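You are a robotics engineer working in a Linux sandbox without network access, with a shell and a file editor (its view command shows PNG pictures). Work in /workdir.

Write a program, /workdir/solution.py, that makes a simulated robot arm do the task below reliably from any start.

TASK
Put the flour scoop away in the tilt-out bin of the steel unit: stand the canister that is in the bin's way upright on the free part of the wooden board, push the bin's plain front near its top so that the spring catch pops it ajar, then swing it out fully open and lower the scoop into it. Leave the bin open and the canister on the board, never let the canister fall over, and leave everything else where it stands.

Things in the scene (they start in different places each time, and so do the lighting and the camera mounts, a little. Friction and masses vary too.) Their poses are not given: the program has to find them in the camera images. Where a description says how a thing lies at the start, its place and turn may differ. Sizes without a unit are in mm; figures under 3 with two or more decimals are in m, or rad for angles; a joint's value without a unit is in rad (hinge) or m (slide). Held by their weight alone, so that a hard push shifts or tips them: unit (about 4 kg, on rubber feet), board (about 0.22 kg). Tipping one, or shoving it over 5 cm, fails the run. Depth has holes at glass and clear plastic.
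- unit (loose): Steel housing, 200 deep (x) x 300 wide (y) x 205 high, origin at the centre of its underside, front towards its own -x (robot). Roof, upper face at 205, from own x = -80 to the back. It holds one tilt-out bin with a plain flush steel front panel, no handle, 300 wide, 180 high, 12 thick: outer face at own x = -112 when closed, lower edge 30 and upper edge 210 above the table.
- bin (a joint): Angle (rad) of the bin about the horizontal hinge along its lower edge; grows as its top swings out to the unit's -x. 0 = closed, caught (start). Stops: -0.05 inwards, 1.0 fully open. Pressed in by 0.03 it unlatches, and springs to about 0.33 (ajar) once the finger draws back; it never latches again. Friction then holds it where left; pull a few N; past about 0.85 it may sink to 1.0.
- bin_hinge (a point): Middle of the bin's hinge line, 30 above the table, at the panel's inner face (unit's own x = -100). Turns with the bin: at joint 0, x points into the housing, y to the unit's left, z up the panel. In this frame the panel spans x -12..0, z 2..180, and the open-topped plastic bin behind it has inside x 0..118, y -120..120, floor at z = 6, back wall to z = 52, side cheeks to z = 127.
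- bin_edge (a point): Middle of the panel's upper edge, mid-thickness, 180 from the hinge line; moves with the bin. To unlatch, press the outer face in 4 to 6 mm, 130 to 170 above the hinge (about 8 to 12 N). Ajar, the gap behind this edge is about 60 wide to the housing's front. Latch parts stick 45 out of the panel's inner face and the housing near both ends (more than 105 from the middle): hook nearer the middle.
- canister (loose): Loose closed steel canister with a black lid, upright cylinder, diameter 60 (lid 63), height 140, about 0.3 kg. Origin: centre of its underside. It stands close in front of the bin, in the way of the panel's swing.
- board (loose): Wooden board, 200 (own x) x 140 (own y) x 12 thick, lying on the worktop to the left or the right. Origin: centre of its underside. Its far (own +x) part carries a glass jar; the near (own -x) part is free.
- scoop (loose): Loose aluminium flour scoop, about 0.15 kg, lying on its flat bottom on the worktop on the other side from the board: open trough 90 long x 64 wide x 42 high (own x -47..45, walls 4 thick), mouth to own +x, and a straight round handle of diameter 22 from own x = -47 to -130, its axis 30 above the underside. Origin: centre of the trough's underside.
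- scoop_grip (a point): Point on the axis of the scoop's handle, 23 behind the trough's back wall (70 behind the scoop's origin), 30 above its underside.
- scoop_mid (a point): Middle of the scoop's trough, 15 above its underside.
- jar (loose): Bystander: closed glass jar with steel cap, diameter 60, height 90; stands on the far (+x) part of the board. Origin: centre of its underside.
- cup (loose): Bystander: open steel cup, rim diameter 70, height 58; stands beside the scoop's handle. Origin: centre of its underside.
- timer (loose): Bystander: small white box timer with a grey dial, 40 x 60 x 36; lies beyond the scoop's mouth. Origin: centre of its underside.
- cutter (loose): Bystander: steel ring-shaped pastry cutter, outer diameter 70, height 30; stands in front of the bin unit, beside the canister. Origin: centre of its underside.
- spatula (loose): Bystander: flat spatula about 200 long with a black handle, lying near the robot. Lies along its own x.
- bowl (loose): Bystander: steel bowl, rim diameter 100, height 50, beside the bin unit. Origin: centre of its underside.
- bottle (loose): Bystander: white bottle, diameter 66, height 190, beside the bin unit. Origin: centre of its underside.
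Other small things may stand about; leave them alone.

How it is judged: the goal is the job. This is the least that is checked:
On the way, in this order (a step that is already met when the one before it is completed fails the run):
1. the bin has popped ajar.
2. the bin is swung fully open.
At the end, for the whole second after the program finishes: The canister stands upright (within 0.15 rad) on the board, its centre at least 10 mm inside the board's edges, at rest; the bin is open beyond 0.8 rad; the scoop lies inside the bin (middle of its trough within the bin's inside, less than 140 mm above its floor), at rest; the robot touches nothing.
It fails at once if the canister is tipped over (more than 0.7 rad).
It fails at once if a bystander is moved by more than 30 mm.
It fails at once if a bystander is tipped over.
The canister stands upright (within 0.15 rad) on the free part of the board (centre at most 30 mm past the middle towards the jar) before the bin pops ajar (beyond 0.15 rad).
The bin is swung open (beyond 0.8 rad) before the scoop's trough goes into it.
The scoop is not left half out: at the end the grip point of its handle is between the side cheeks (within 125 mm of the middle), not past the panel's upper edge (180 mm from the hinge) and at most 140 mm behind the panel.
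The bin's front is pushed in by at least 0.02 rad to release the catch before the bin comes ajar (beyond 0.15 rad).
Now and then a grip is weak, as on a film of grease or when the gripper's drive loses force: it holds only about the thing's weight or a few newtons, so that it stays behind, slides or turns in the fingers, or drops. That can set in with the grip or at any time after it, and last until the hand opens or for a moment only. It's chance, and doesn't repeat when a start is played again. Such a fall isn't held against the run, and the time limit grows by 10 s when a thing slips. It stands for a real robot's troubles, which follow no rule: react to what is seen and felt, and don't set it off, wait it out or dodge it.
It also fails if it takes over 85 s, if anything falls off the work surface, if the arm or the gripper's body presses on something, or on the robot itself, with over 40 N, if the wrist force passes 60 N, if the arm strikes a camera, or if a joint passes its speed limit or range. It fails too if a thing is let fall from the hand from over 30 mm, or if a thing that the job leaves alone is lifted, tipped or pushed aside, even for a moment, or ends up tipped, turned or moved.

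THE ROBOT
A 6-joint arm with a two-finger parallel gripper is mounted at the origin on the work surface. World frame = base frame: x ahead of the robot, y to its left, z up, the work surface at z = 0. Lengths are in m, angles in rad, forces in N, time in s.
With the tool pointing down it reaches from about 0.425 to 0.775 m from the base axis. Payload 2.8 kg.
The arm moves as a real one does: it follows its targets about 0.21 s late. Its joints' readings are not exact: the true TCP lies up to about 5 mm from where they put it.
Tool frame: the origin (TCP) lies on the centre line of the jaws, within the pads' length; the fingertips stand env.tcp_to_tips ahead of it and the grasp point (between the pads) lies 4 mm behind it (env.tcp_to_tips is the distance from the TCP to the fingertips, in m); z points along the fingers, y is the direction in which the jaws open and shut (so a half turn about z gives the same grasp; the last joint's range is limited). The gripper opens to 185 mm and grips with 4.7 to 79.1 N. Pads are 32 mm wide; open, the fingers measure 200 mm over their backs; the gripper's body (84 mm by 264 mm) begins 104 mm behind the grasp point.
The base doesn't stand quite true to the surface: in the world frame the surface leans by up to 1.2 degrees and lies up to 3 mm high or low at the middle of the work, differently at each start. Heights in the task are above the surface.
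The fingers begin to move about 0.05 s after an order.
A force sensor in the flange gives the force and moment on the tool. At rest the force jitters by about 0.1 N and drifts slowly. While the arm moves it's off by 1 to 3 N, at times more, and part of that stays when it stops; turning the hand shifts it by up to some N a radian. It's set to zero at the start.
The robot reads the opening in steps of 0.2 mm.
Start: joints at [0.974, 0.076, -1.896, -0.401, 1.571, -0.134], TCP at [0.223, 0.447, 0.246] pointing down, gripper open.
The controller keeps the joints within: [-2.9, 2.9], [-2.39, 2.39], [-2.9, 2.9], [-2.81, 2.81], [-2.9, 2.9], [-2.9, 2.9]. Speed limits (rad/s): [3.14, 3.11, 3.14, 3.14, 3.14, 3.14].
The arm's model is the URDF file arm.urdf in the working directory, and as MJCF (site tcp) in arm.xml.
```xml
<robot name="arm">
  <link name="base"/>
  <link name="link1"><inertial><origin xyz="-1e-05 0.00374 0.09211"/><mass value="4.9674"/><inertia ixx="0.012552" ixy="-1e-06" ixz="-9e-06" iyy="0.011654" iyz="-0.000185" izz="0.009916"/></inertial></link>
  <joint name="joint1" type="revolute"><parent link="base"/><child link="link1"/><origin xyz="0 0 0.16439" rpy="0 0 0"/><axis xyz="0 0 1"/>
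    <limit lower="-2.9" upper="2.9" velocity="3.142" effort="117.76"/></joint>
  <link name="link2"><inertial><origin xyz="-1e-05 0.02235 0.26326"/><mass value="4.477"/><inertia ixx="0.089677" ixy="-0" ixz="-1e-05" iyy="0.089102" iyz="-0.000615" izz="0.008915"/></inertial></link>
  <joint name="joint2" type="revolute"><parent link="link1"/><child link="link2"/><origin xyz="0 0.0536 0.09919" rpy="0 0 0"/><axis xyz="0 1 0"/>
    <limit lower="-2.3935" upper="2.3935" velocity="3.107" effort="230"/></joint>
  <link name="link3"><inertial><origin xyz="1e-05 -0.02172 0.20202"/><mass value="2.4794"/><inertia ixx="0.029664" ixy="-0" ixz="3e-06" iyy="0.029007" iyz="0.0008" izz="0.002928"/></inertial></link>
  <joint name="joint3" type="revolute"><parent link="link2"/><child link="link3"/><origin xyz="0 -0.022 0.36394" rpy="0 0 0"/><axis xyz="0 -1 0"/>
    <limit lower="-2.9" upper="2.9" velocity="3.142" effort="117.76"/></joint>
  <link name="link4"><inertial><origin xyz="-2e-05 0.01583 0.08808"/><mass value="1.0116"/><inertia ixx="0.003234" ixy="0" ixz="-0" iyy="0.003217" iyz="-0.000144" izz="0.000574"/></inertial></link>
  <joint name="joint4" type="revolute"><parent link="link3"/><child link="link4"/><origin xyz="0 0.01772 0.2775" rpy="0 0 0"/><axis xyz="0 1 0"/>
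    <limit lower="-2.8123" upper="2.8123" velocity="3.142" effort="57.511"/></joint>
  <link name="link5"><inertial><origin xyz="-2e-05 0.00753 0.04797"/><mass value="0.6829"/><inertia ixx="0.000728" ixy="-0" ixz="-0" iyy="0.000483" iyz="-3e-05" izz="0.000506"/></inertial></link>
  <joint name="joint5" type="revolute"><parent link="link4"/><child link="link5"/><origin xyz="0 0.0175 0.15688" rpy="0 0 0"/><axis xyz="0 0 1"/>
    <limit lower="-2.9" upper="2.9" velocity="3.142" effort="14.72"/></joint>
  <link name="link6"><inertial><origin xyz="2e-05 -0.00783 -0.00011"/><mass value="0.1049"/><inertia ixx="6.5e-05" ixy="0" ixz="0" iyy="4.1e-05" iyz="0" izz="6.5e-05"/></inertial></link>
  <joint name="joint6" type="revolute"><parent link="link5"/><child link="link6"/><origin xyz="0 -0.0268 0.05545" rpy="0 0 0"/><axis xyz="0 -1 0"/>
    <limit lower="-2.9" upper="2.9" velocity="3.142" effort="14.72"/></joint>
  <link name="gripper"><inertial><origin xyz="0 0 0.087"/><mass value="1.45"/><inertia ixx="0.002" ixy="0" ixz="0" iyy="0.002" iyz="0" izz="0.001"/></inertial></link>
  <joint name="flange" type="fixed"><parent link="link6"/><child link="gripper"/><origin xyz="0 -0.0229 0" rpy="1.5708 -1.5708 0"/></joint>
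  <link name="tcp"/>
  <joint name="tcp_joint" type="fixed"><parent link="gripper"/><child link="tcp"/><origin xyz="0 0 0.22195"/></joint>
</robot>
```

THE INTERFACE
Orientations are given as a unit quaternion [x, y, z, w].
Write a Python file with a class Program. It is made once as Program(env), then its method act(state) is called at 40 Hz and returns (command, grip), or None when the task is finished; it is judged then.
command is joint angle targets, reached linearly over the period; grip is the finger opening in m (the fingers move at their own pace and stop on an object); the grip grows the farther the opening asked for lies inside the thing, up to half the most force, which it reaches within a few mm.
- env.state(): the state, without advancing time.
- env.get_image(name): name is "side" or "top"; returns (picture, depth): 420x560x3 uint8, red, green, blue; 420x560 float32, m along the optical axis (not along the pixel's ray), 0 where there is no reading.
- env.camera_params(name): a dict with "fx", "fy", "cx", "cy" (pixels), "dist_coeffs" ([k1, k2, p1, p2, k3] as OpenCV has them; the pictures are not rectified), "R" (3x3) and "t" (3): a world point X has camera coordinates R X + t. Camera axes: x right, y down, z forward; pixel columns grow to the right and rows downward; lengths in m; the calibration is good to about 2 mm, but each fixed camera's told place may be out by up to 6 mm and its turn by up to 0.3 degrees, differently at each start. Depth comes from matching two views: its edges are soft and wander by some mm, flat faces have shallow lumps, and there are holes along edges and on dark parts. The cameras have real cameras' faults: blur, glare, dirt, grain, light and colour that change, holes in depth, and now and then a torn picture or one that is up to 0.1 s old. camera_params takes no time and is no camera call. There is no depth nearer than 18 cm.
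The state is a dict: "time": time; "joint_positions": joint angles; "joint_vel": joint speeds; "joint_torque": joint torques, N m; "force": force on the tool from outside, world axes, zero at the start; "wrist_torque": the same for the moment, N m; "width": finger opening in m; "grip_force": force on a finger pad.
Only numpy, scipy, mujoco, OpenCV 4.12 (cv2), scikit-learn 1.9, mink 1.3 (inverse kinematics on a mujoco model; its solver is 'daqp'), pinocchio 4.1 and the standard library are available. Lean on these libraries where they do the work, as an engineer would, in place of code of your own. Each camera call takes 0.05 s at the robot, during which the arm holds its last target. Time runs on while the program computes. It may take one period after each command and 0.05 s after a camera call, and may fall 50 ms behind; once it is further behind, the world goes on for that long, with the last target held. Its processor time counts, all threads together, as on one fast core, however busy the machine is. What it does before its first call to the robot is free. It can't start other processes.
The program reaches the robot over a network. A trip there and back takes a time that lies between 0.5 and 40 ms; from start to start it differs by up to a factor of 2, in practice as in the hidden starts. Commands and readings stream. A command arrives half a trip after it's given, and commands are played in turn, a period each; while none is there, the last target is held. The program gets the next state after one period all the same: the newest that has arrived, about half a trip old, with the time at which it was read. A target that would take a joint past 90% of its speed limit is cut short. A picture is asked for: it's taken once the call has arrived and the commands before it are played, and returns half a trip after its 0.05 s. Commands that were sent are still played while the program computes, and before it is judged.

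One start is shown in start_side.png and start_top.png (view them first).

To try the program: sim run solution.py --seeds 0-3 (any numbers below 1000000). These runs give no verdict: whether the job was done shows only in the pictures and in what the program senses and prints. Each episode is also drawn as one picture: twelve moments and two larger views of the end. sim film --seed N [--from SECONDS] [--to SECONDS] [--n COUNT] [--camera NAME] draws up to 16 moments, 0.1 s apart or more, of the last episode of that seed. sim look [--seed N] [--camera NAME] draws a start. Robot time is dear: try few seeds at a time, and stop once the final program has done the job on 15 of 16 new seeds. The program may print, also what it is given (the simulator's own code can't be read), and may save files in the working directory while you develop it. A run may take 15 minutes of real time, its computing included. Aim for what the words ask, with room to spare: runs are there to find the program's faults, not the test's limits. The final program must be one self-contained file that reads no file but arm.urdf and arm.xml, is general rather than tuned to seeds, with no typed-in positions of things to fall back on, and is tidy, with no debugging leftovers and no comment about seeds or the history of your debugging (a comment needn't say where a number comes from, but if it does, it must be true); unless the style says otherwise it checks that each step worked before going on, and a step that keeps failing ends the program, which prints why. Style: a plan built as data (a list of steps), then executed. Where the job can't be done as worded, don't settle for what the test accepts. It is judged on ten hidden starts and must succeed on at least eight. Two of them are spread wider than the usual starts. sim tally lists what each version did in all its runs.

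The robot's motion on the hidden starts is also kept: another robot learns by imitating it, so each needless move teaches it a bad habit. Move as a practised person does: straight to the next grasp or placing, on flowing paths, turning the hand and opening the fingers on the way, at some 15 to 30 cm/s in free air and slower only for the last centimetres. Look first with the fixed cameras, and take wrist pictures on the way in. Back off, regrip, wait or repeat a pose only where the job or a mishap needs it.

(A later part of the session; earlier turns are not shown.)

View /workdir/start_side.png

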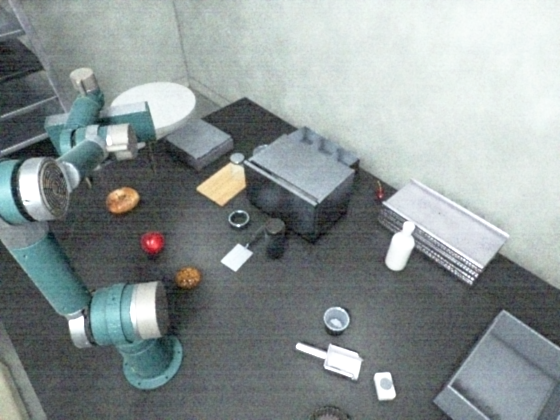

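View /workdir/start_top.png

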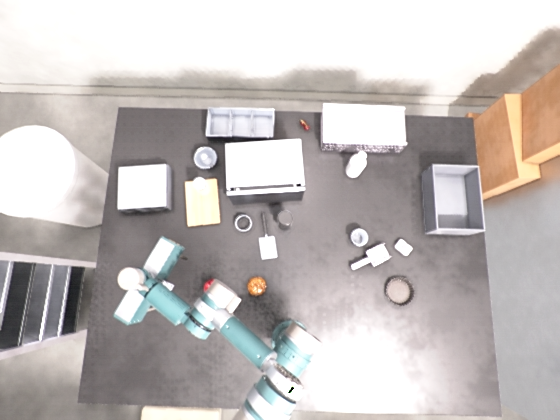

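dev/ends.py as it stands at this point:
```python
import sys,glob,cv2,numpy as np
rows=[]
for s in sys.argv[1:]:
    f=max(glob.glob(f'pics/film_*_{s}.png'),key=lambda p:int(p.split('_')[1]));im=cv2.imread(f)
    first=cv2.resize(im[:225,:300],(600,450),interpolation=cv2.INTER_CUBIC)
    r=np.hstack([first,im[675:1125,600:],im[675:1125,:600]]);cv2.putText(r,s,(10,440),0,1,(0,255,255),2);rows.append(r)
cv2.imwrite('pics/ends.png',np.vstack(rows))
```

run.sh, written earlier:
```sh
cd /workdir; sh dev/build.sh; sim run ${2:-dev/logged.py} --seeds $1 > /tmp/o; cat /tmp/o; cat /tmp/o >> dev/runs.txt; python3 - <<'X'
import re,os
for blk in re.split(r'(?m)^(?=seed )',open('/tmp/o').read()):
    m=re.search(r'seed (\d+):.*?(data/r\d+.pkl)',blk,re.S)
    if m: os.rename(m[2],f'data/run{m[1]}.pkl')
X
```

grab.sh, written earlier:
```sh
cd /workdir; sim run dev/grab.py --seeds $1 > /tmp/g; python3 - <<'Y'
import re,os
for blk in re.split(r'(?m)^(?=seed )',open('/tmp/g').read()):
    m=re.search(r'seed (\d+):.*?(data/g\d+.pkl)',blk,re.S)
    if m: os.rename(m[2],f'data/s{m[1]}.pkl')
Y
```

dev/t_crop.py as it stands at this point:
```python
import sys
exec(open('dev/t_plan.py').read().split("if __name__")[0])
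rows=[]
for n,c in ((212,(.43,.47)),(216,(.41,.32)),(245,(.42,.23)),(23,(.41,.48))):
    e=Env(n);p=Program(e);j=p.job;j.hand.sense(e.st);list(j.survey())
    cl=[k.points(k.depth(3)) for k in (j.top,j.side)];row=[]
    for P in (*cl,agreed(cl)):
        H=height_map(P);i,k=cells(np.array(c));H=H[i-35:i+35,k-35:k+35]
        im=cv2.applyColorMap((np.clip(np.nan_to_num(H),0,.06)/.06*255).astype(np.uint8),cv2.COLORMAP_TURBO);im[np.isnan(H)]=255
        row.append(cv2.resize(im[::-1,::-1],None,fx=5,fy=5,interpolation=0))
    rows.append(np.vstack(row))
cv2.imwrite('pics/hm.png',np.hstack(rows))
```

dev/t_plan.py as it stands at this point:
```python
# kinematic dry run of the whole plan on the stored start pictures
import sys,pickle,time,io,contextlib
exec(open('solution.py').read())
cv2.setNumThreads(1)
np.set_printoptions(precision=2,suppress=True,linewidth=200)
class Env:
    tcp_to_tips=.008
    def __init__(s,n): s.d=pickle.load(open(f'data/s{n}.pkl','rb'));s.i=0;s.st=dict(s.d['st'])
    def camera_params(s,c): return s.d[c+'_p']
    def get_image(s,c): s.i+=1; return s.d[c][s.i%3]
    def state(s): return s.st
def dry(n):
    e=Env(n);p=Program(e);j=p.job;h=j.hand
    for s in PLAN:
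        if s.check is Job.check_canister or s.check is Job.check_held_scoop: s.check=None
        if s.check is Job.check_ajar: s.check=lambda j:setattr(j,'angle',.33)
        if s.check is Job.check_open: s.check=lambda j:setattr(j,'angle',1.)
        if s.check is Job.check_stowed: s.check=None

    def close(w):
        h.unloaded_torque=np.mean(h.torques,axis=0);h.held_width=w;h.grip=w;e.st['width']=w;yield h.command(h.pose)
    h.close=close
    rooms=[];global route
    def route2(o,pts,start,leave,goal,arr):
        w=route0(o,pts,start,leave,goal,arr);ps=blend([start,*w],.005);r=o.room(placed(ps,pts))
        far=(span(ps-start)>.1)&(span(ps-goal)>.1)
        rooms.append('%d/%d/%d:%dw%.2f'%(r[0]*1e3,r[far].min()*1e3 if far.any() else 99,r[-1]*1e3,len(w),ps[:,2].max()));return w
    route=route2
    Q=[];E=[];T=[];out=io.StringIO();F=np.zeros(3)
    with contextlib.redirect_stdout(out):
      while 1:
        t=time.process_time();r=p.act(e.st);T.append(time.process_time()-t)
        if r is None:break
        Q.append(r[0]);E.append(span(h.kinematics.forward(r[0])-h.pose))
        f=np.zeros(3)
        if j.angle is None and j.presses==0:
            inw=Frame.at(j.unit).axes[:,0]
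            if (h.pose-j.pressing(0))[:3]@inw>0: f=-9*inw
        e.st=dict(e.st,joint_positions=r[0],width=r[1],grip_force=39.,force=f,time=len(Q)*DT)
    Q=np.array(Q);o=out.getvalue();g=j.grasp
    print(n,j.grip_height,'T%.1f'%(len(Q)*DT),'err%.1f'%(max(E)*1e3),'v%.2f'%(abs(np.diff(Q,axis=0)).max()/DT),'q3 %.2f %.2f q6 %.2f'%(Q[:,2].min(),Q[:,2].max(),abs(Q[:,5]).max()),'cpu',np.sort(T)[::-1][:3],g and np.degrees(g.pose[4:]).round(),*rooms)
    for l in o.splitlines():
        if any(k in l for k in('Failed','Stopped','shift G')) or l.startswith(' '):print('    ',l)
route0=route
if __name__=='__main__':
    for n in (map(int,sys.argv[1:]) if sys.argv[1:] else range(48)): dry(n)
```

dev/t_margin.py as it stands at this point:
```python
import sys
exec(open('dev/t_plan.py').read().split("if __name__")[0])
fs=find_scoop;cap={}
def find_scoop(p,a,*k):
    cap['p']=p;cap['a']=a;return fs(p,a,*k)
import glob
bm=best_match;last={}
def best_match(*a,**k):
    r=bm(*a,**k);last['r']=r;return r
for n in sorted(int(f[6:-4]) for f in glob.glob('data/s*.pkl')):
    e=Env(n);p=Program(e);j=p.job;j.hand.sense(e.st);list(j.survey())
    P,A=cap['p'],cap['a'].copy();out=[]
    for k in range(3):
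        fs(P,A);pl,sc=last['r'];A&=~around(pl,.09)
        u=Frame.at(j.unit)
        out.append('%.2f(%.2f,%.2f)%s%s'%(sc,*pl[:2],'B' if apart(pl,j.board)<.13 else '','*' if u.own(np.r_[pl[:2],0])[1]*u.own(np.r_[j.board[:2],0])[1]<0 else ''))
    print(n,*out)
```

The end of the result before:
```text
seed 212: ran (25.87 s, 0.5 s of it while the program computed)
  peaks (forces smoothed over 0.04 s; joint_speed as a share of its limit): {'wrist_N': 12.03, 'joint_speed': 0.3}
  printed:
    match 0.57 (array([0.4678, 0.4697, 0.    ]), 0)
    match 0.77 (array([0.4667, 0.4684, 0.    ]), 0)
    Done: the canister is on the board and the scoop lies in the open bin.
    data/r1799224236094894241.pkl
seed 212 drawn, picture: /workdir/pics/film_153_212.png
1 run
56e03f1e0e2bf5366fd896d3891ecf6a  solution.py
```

```bash
cd /workdir && sh dev/run.sh 300-303 solution.py; python3 dev/ends.py 300 301 302 303
```

View /workdir/pics/ends.png

```text
seed 300: ran (27.38 s, 0.38 s of it while the program computed)
  peaks (forces smoothed over 0.04 s; joint_speed as a share of its limit): {'wrist_N': 11.66, 'joint_speed': 0.44}
  printed:
    Done: the canister is on the board and the scoop lies in the open bin.
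seed 301: ran (24.18 s, 0.28 s of it while the program computed)
  peaks (forces smoothed over 0.04 s; joint_speed as a share of its limit): {'wrist_N': 12.68, 'joint_speed': 0.58}
  printed:
    Done: the canister is on the board and the scoop lies in the open bin.
seed 302: ran (25.57 s, 0.31 s of it while the program computed)
  peaks (forces smoothed over 0.04 s; joint_speed as a share of its limit): {'wrist_N': 13.26, 'joint_speed': 0.52}
  printed:
    Done: the canister is on the board and the scoop lies in the open bin.
seed 303: ran (26.18 s, 0.39 s of it while the program computed)
  peaks (forces smoothed over 0.04 s; joint_speed as a share of its limit): {'wrist_N': 12.03, 'joint_speed': 0.33}
  printed:
    Done: the canister is on the board and the scoop lies in the open bin.
seed 300 drawn, picture: /workdir/pics/film_157_300.png
seed 301 drawn, picture: /workdir/pics/film_157_301.png
seed 302 drawn, picture: /workdir/pics/film_157_302.png
seed 303 drawn, picture: /workdir/pics/film_157_303.png
4 run
```

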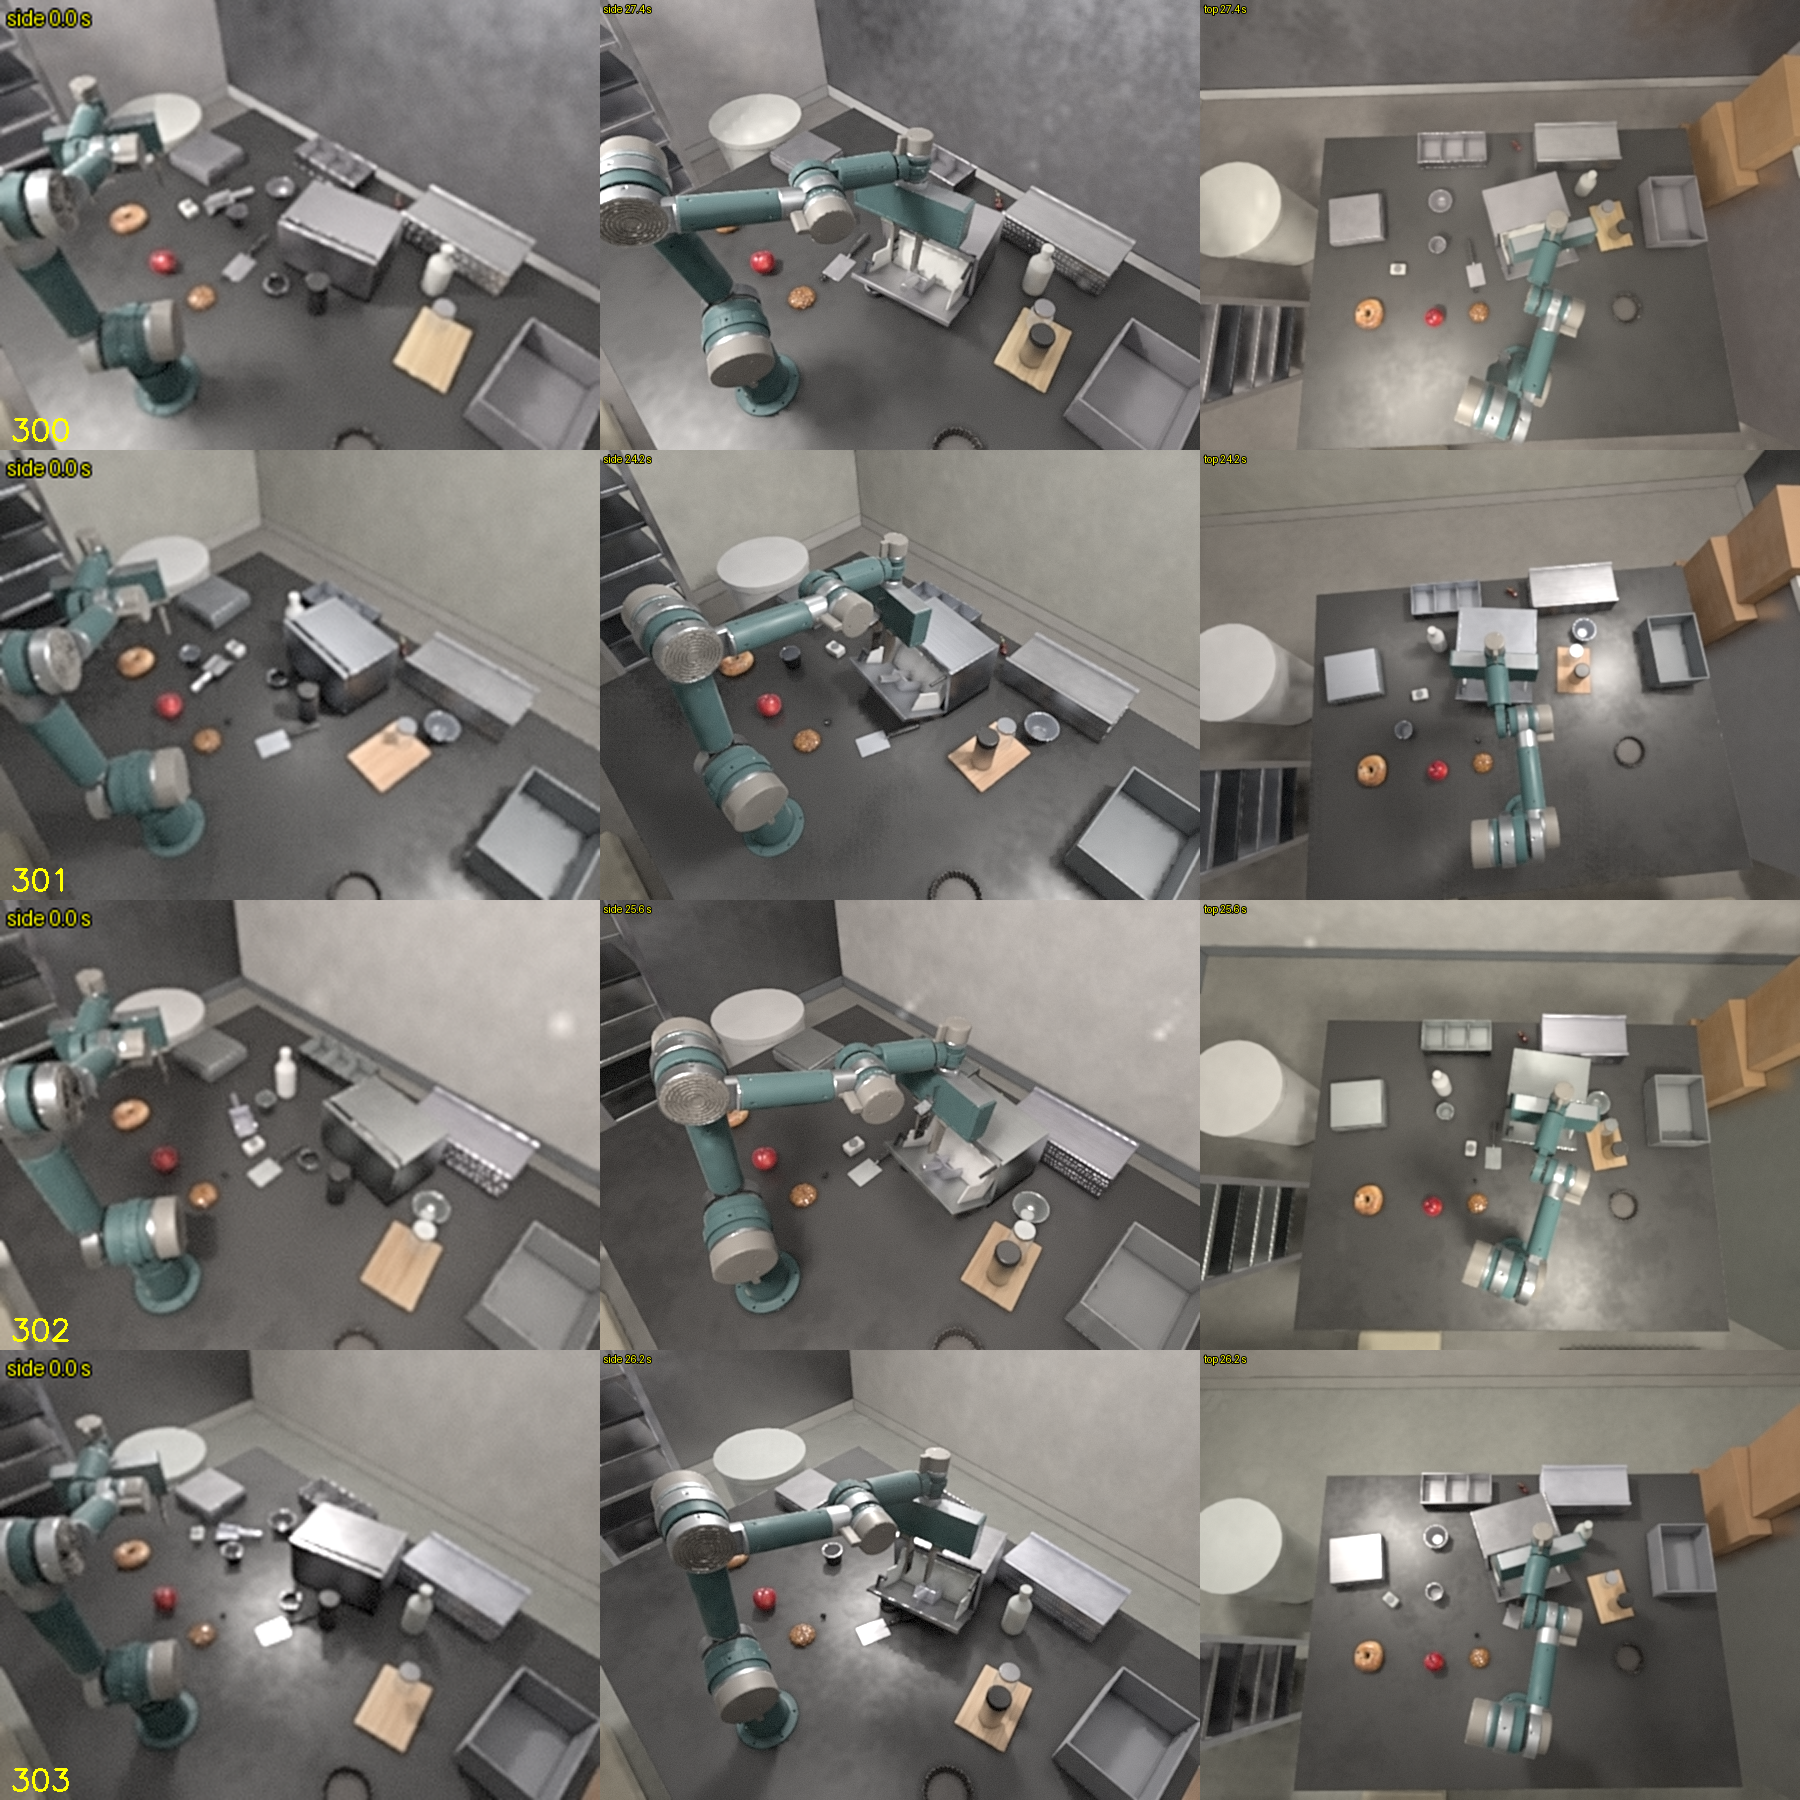

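```bash
cd /workdir && sh dev/run.sh 304-307 solution.py; python3 dev/ends.py 304 305 306 307
```

View /workdir/pics/ends.png

```text
seed 304: ran (27.02 s, 0.38 s of it while the program computed)
  peaks (forces smoothed over 0.04 s; joint_speed as a share of its limit): {'wrist_N': 11.43, 'joint_speed': 0.37}
  printed:
    Done: the canister is on the board and the scoop lies in the open bin.
seed 305: ran (31.31 s, 0.39 s of it while the program computed)
  peaks (forces smoothed over 0.04 s; joint_speed as a share of its limit): {'wrist_N': 13.05, 'joint_speed': 0.59}
  printed:
    Done: the canister is on the board and the scoop lies in the open bin.
seed 306: ran (26.05 s, 0.35 s of it while the program computed)
  peaks (forces smoothed over 0.04 s; joint_speed as a share of its limit): {'wrist_N': 13.37, 'joint_speed': 0.49}
  printed:
    Done: the canister is on the board and the scoop lies in the open bin.
seed 307: ran (24.39 s, 0.28 s of it while the program computed)
  peaks (forces smoothed over 0.04 s; joint_speed as a share of its limit): {'wrist_N': 12.58, 'joint_speed': 0.31}
  printed:
    Done: the canister is on the board and the scoop lies in the open bin.
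seed 304 drawn, picture: /workdir/pics/film_161_304.png
seed 305 drawn, picture: /workdir/pics/film_161_305.png
seed 306 drawn, picture: /workdir/pics/film_161_306.png
seed 307 drawn, picture: /workdir/pics/film_161_307.png
4 run
```

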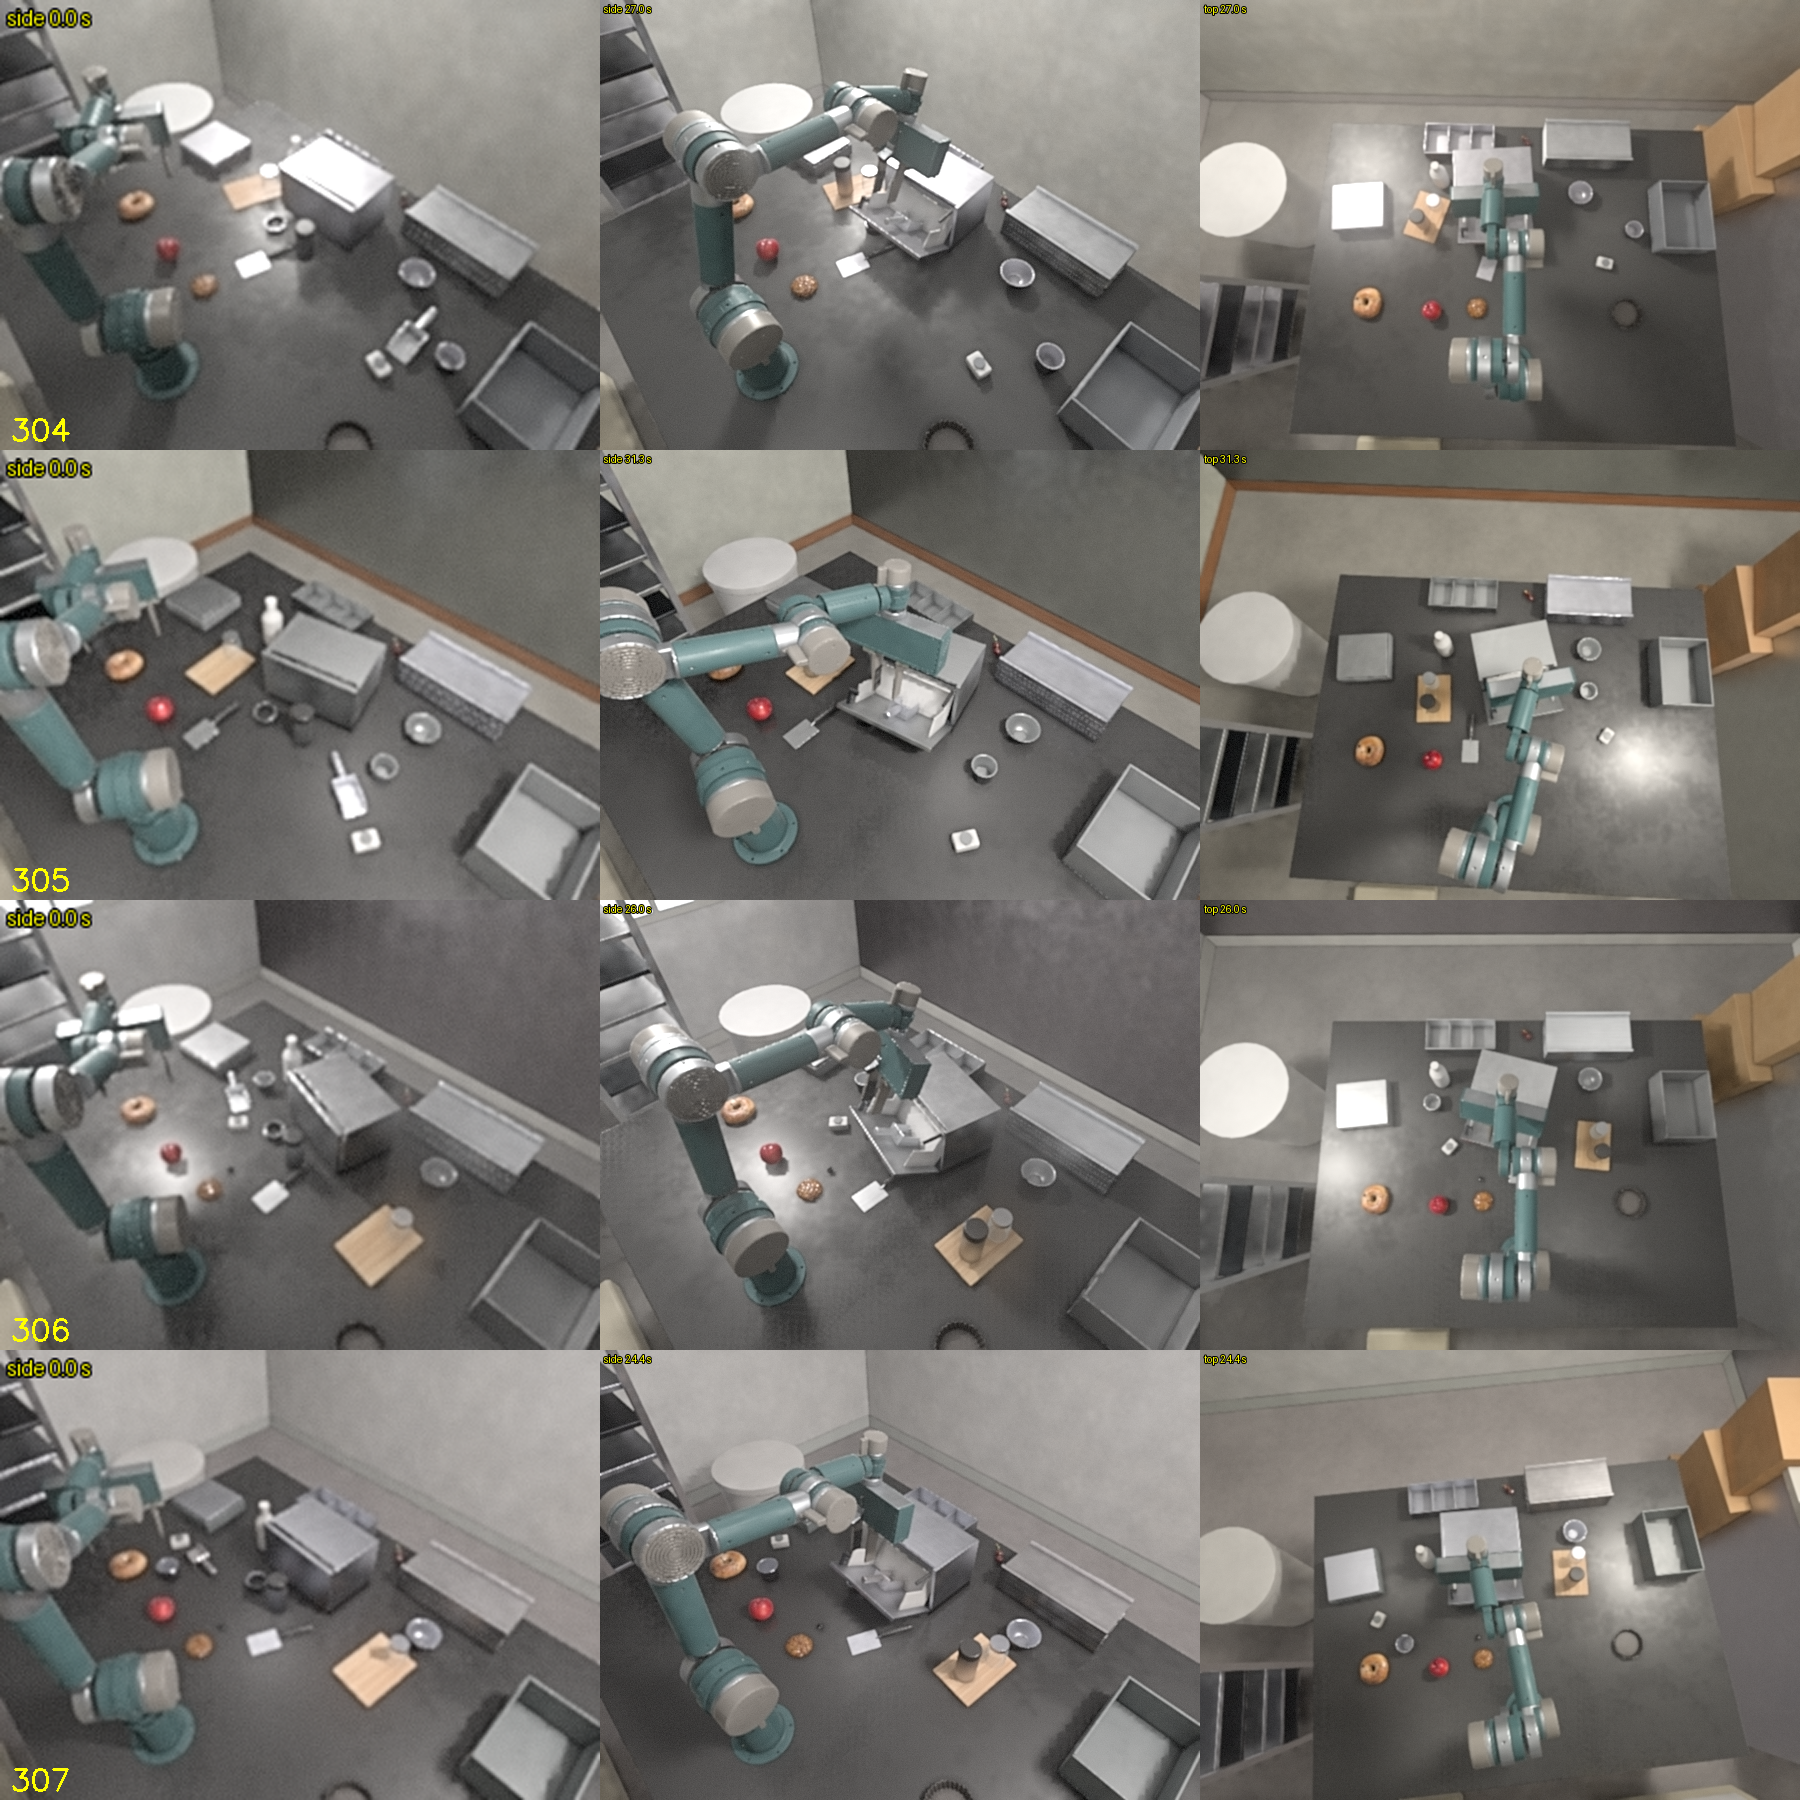

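```bash
cd /workdir && sh dev/run.sh 308-311 solution.py; python3 dev/ends.py 308 309 310 311
```

View /workdir/pics/ends.png

```text
seed 308: ran (58.7 s, 3.07 s of it while the program computed)
  peaks (forces smoothed over 0.04 s; joint_speed as a share of its limit): {'wrist_N': 12.57, 'joint_speed': 0.58}
  printed:
    Failed to lay the scoop in the bin: the scoop is not seen to lie inside the bin. Trying again.
    Failed to shift the scoop into the open: the fingers closed to 1 mm. Trying again.
    Failed to shift the scoop into the open: the fingers closed to 1 mm. Trying again.
    Failed to shift the scoop into the open: the fingers closed to 1 mm. Trying again.
    Failed to pick up the scoop: the fingers closed to 1 mm. Trying again.
    Stopped: could not carry the scoop over the bin: there is no clear way.
seed 309: ran (25.36 s, 0.38 s of it while the program computed)
  peaks (forces smoothed over 0.04 s; joint_speed as a share of its limit): {'wrist_N': 11.61, 'joint_speed': 0.39}
  printed:
    Done: the canister is on the board and the scoop lies in the open bin.
seed 310: ran (24.88 s, 0.32 s of it while the program computed)
  peaks (forces smoothed over 0.04 s; joint_speed as a share of its limit): {'wrist_N': 11.8, 'joint_speed': 0.3}
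  printed:
    Done: the canister is on the board and the scoop lies in the open bin.
seed 311: ran (26.27 s, 0.4 s of it while the program computed)
  peaks (forces smoothed over 0.04 s; joint_speed as a share of its limit): {'wrist_N': 15.5, 'joint_speed': 0.35}
  printed:
    Done: the canister is on the board and the scoop lies in the open bin.
seed 308 drawn, picture: /workdir/pics/film_165_308.png
seed 309 drawn, picture: /workdir/pics/film_165_309.png
seed 310 drawn, picture: /workdir/pics/film_165_310.png
seed 311 drawn, picture: /workdir/pics/film_165_311.png
4 run
```

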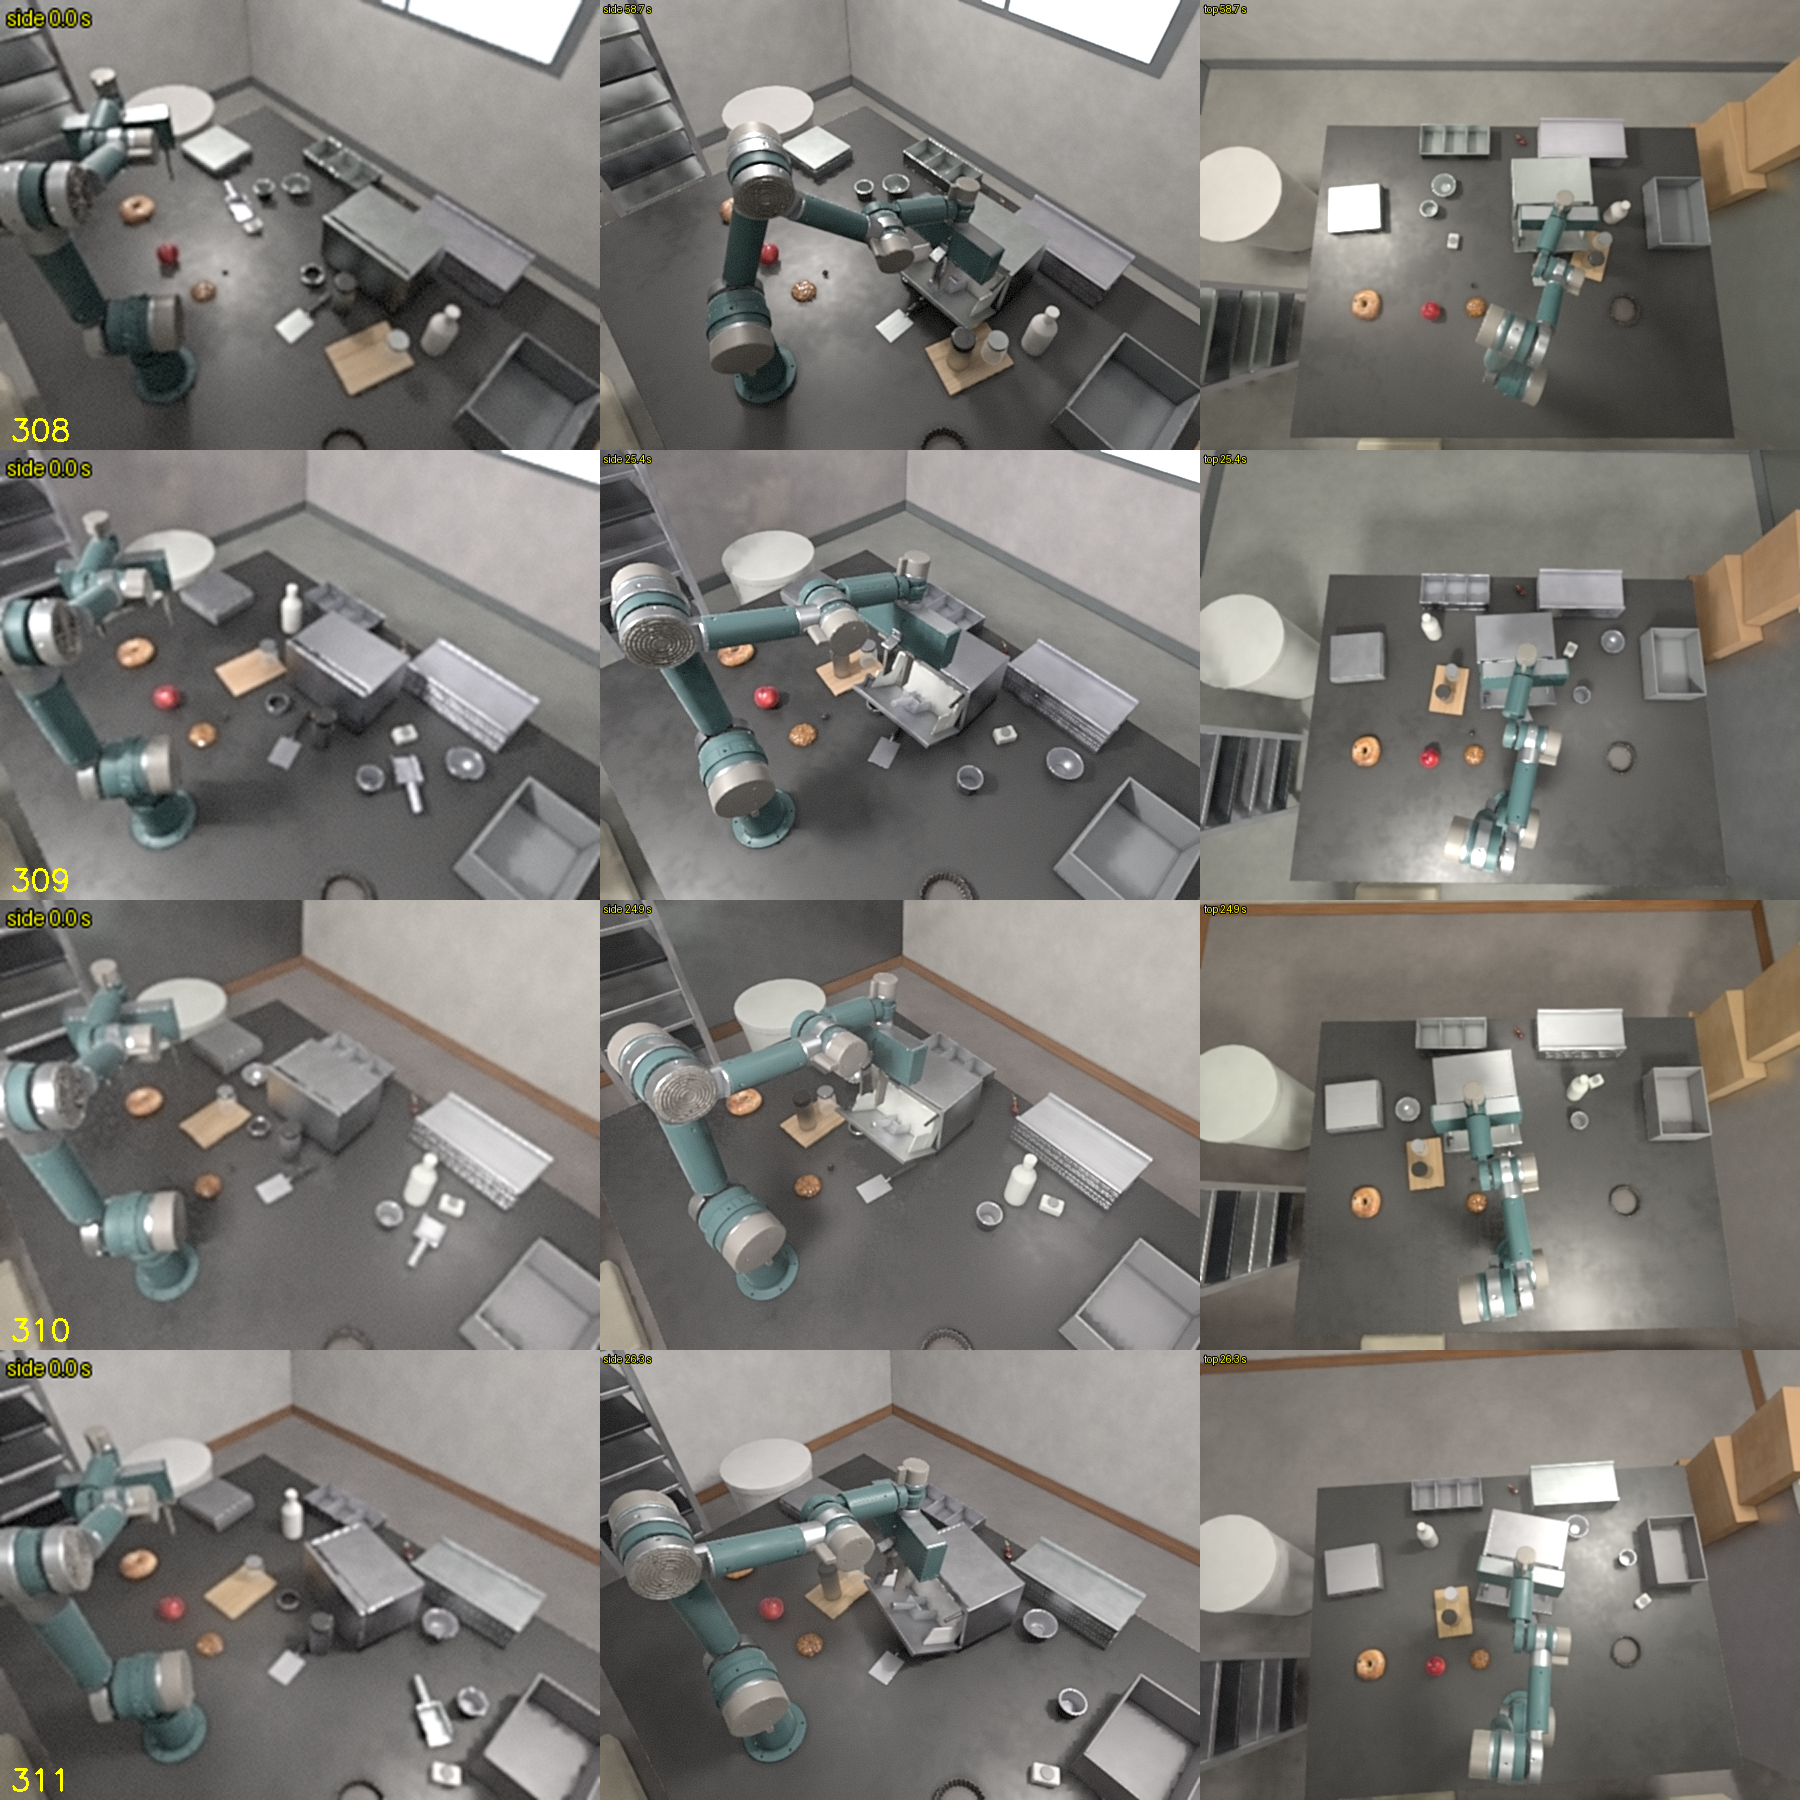

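```bash
cd /workdir && sh dev/grab.sh 308; cat > dev/t_gap.py <<'X'
import sys,glob
exec(open('dev/t_plan.py').read().split("if __name__")[0])
r=[]
for n in sorted(int(f[6:-4]) for f in glob.glob('data/s*.pkl')):
    e=Env(n);p=Program(e);j=p.job;j.hand.sense(e.st);list(j.survey())
    spot=Frame.at(j.board).outer([CANISTER_SPOT,0,0]);o=Frame.at(j.unit).own(spot)
    r.append((round(float(box_distance(o[:2],[-.26,-.15],[.1,.15]))-.0315,3),n,o[:2].round(3)))
print(*sorted(r,key=lambda x:x[0])[:8],sep='\n')
X
OMP_NUM_THREADS=1 python3 dev/t_gap.py; sim film --seed 308 --from 14 --to 50 --n 16 --camera side
```

```text
(0.003, 308, array([-0.29, -0.16]))
(0.047, 24, array([-0.3 , -0.22]))
(0.062, 202, array([-0.31,  0.23]))
(0.066, 21, array([-0.23, -0.25]))
(0.079, 44, array([-0.07,  0.26]))
(0.081, 32, array([-0.33,  0.24]))
(0.083, 225, array([-0.34,  0.23]))
(0.084, 15, array([-0.26,  0.27]))
picture: /workdir/pics/part_7_308.png
```

View /workdir/pics/part_7_308.png

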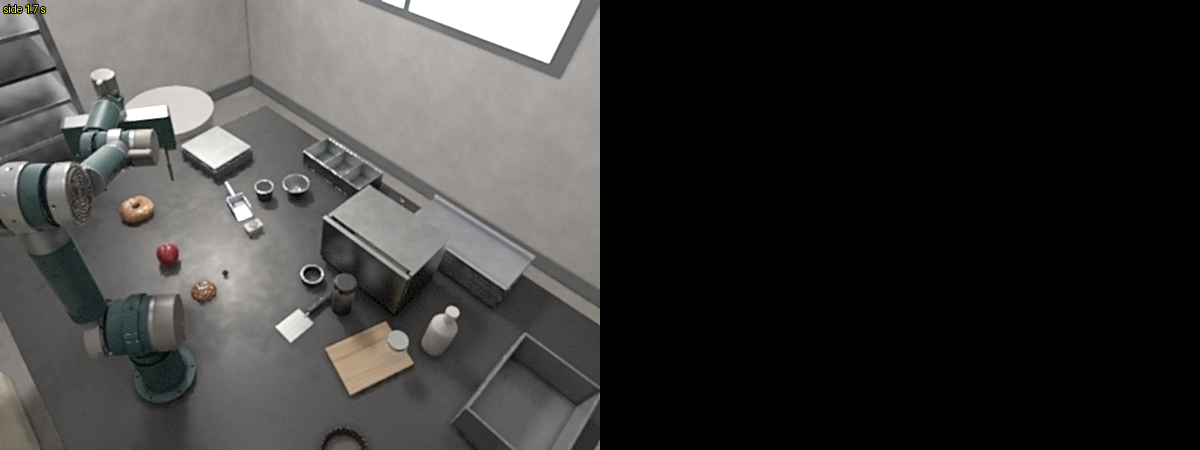

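View /workdir/pics/film_165_308.png

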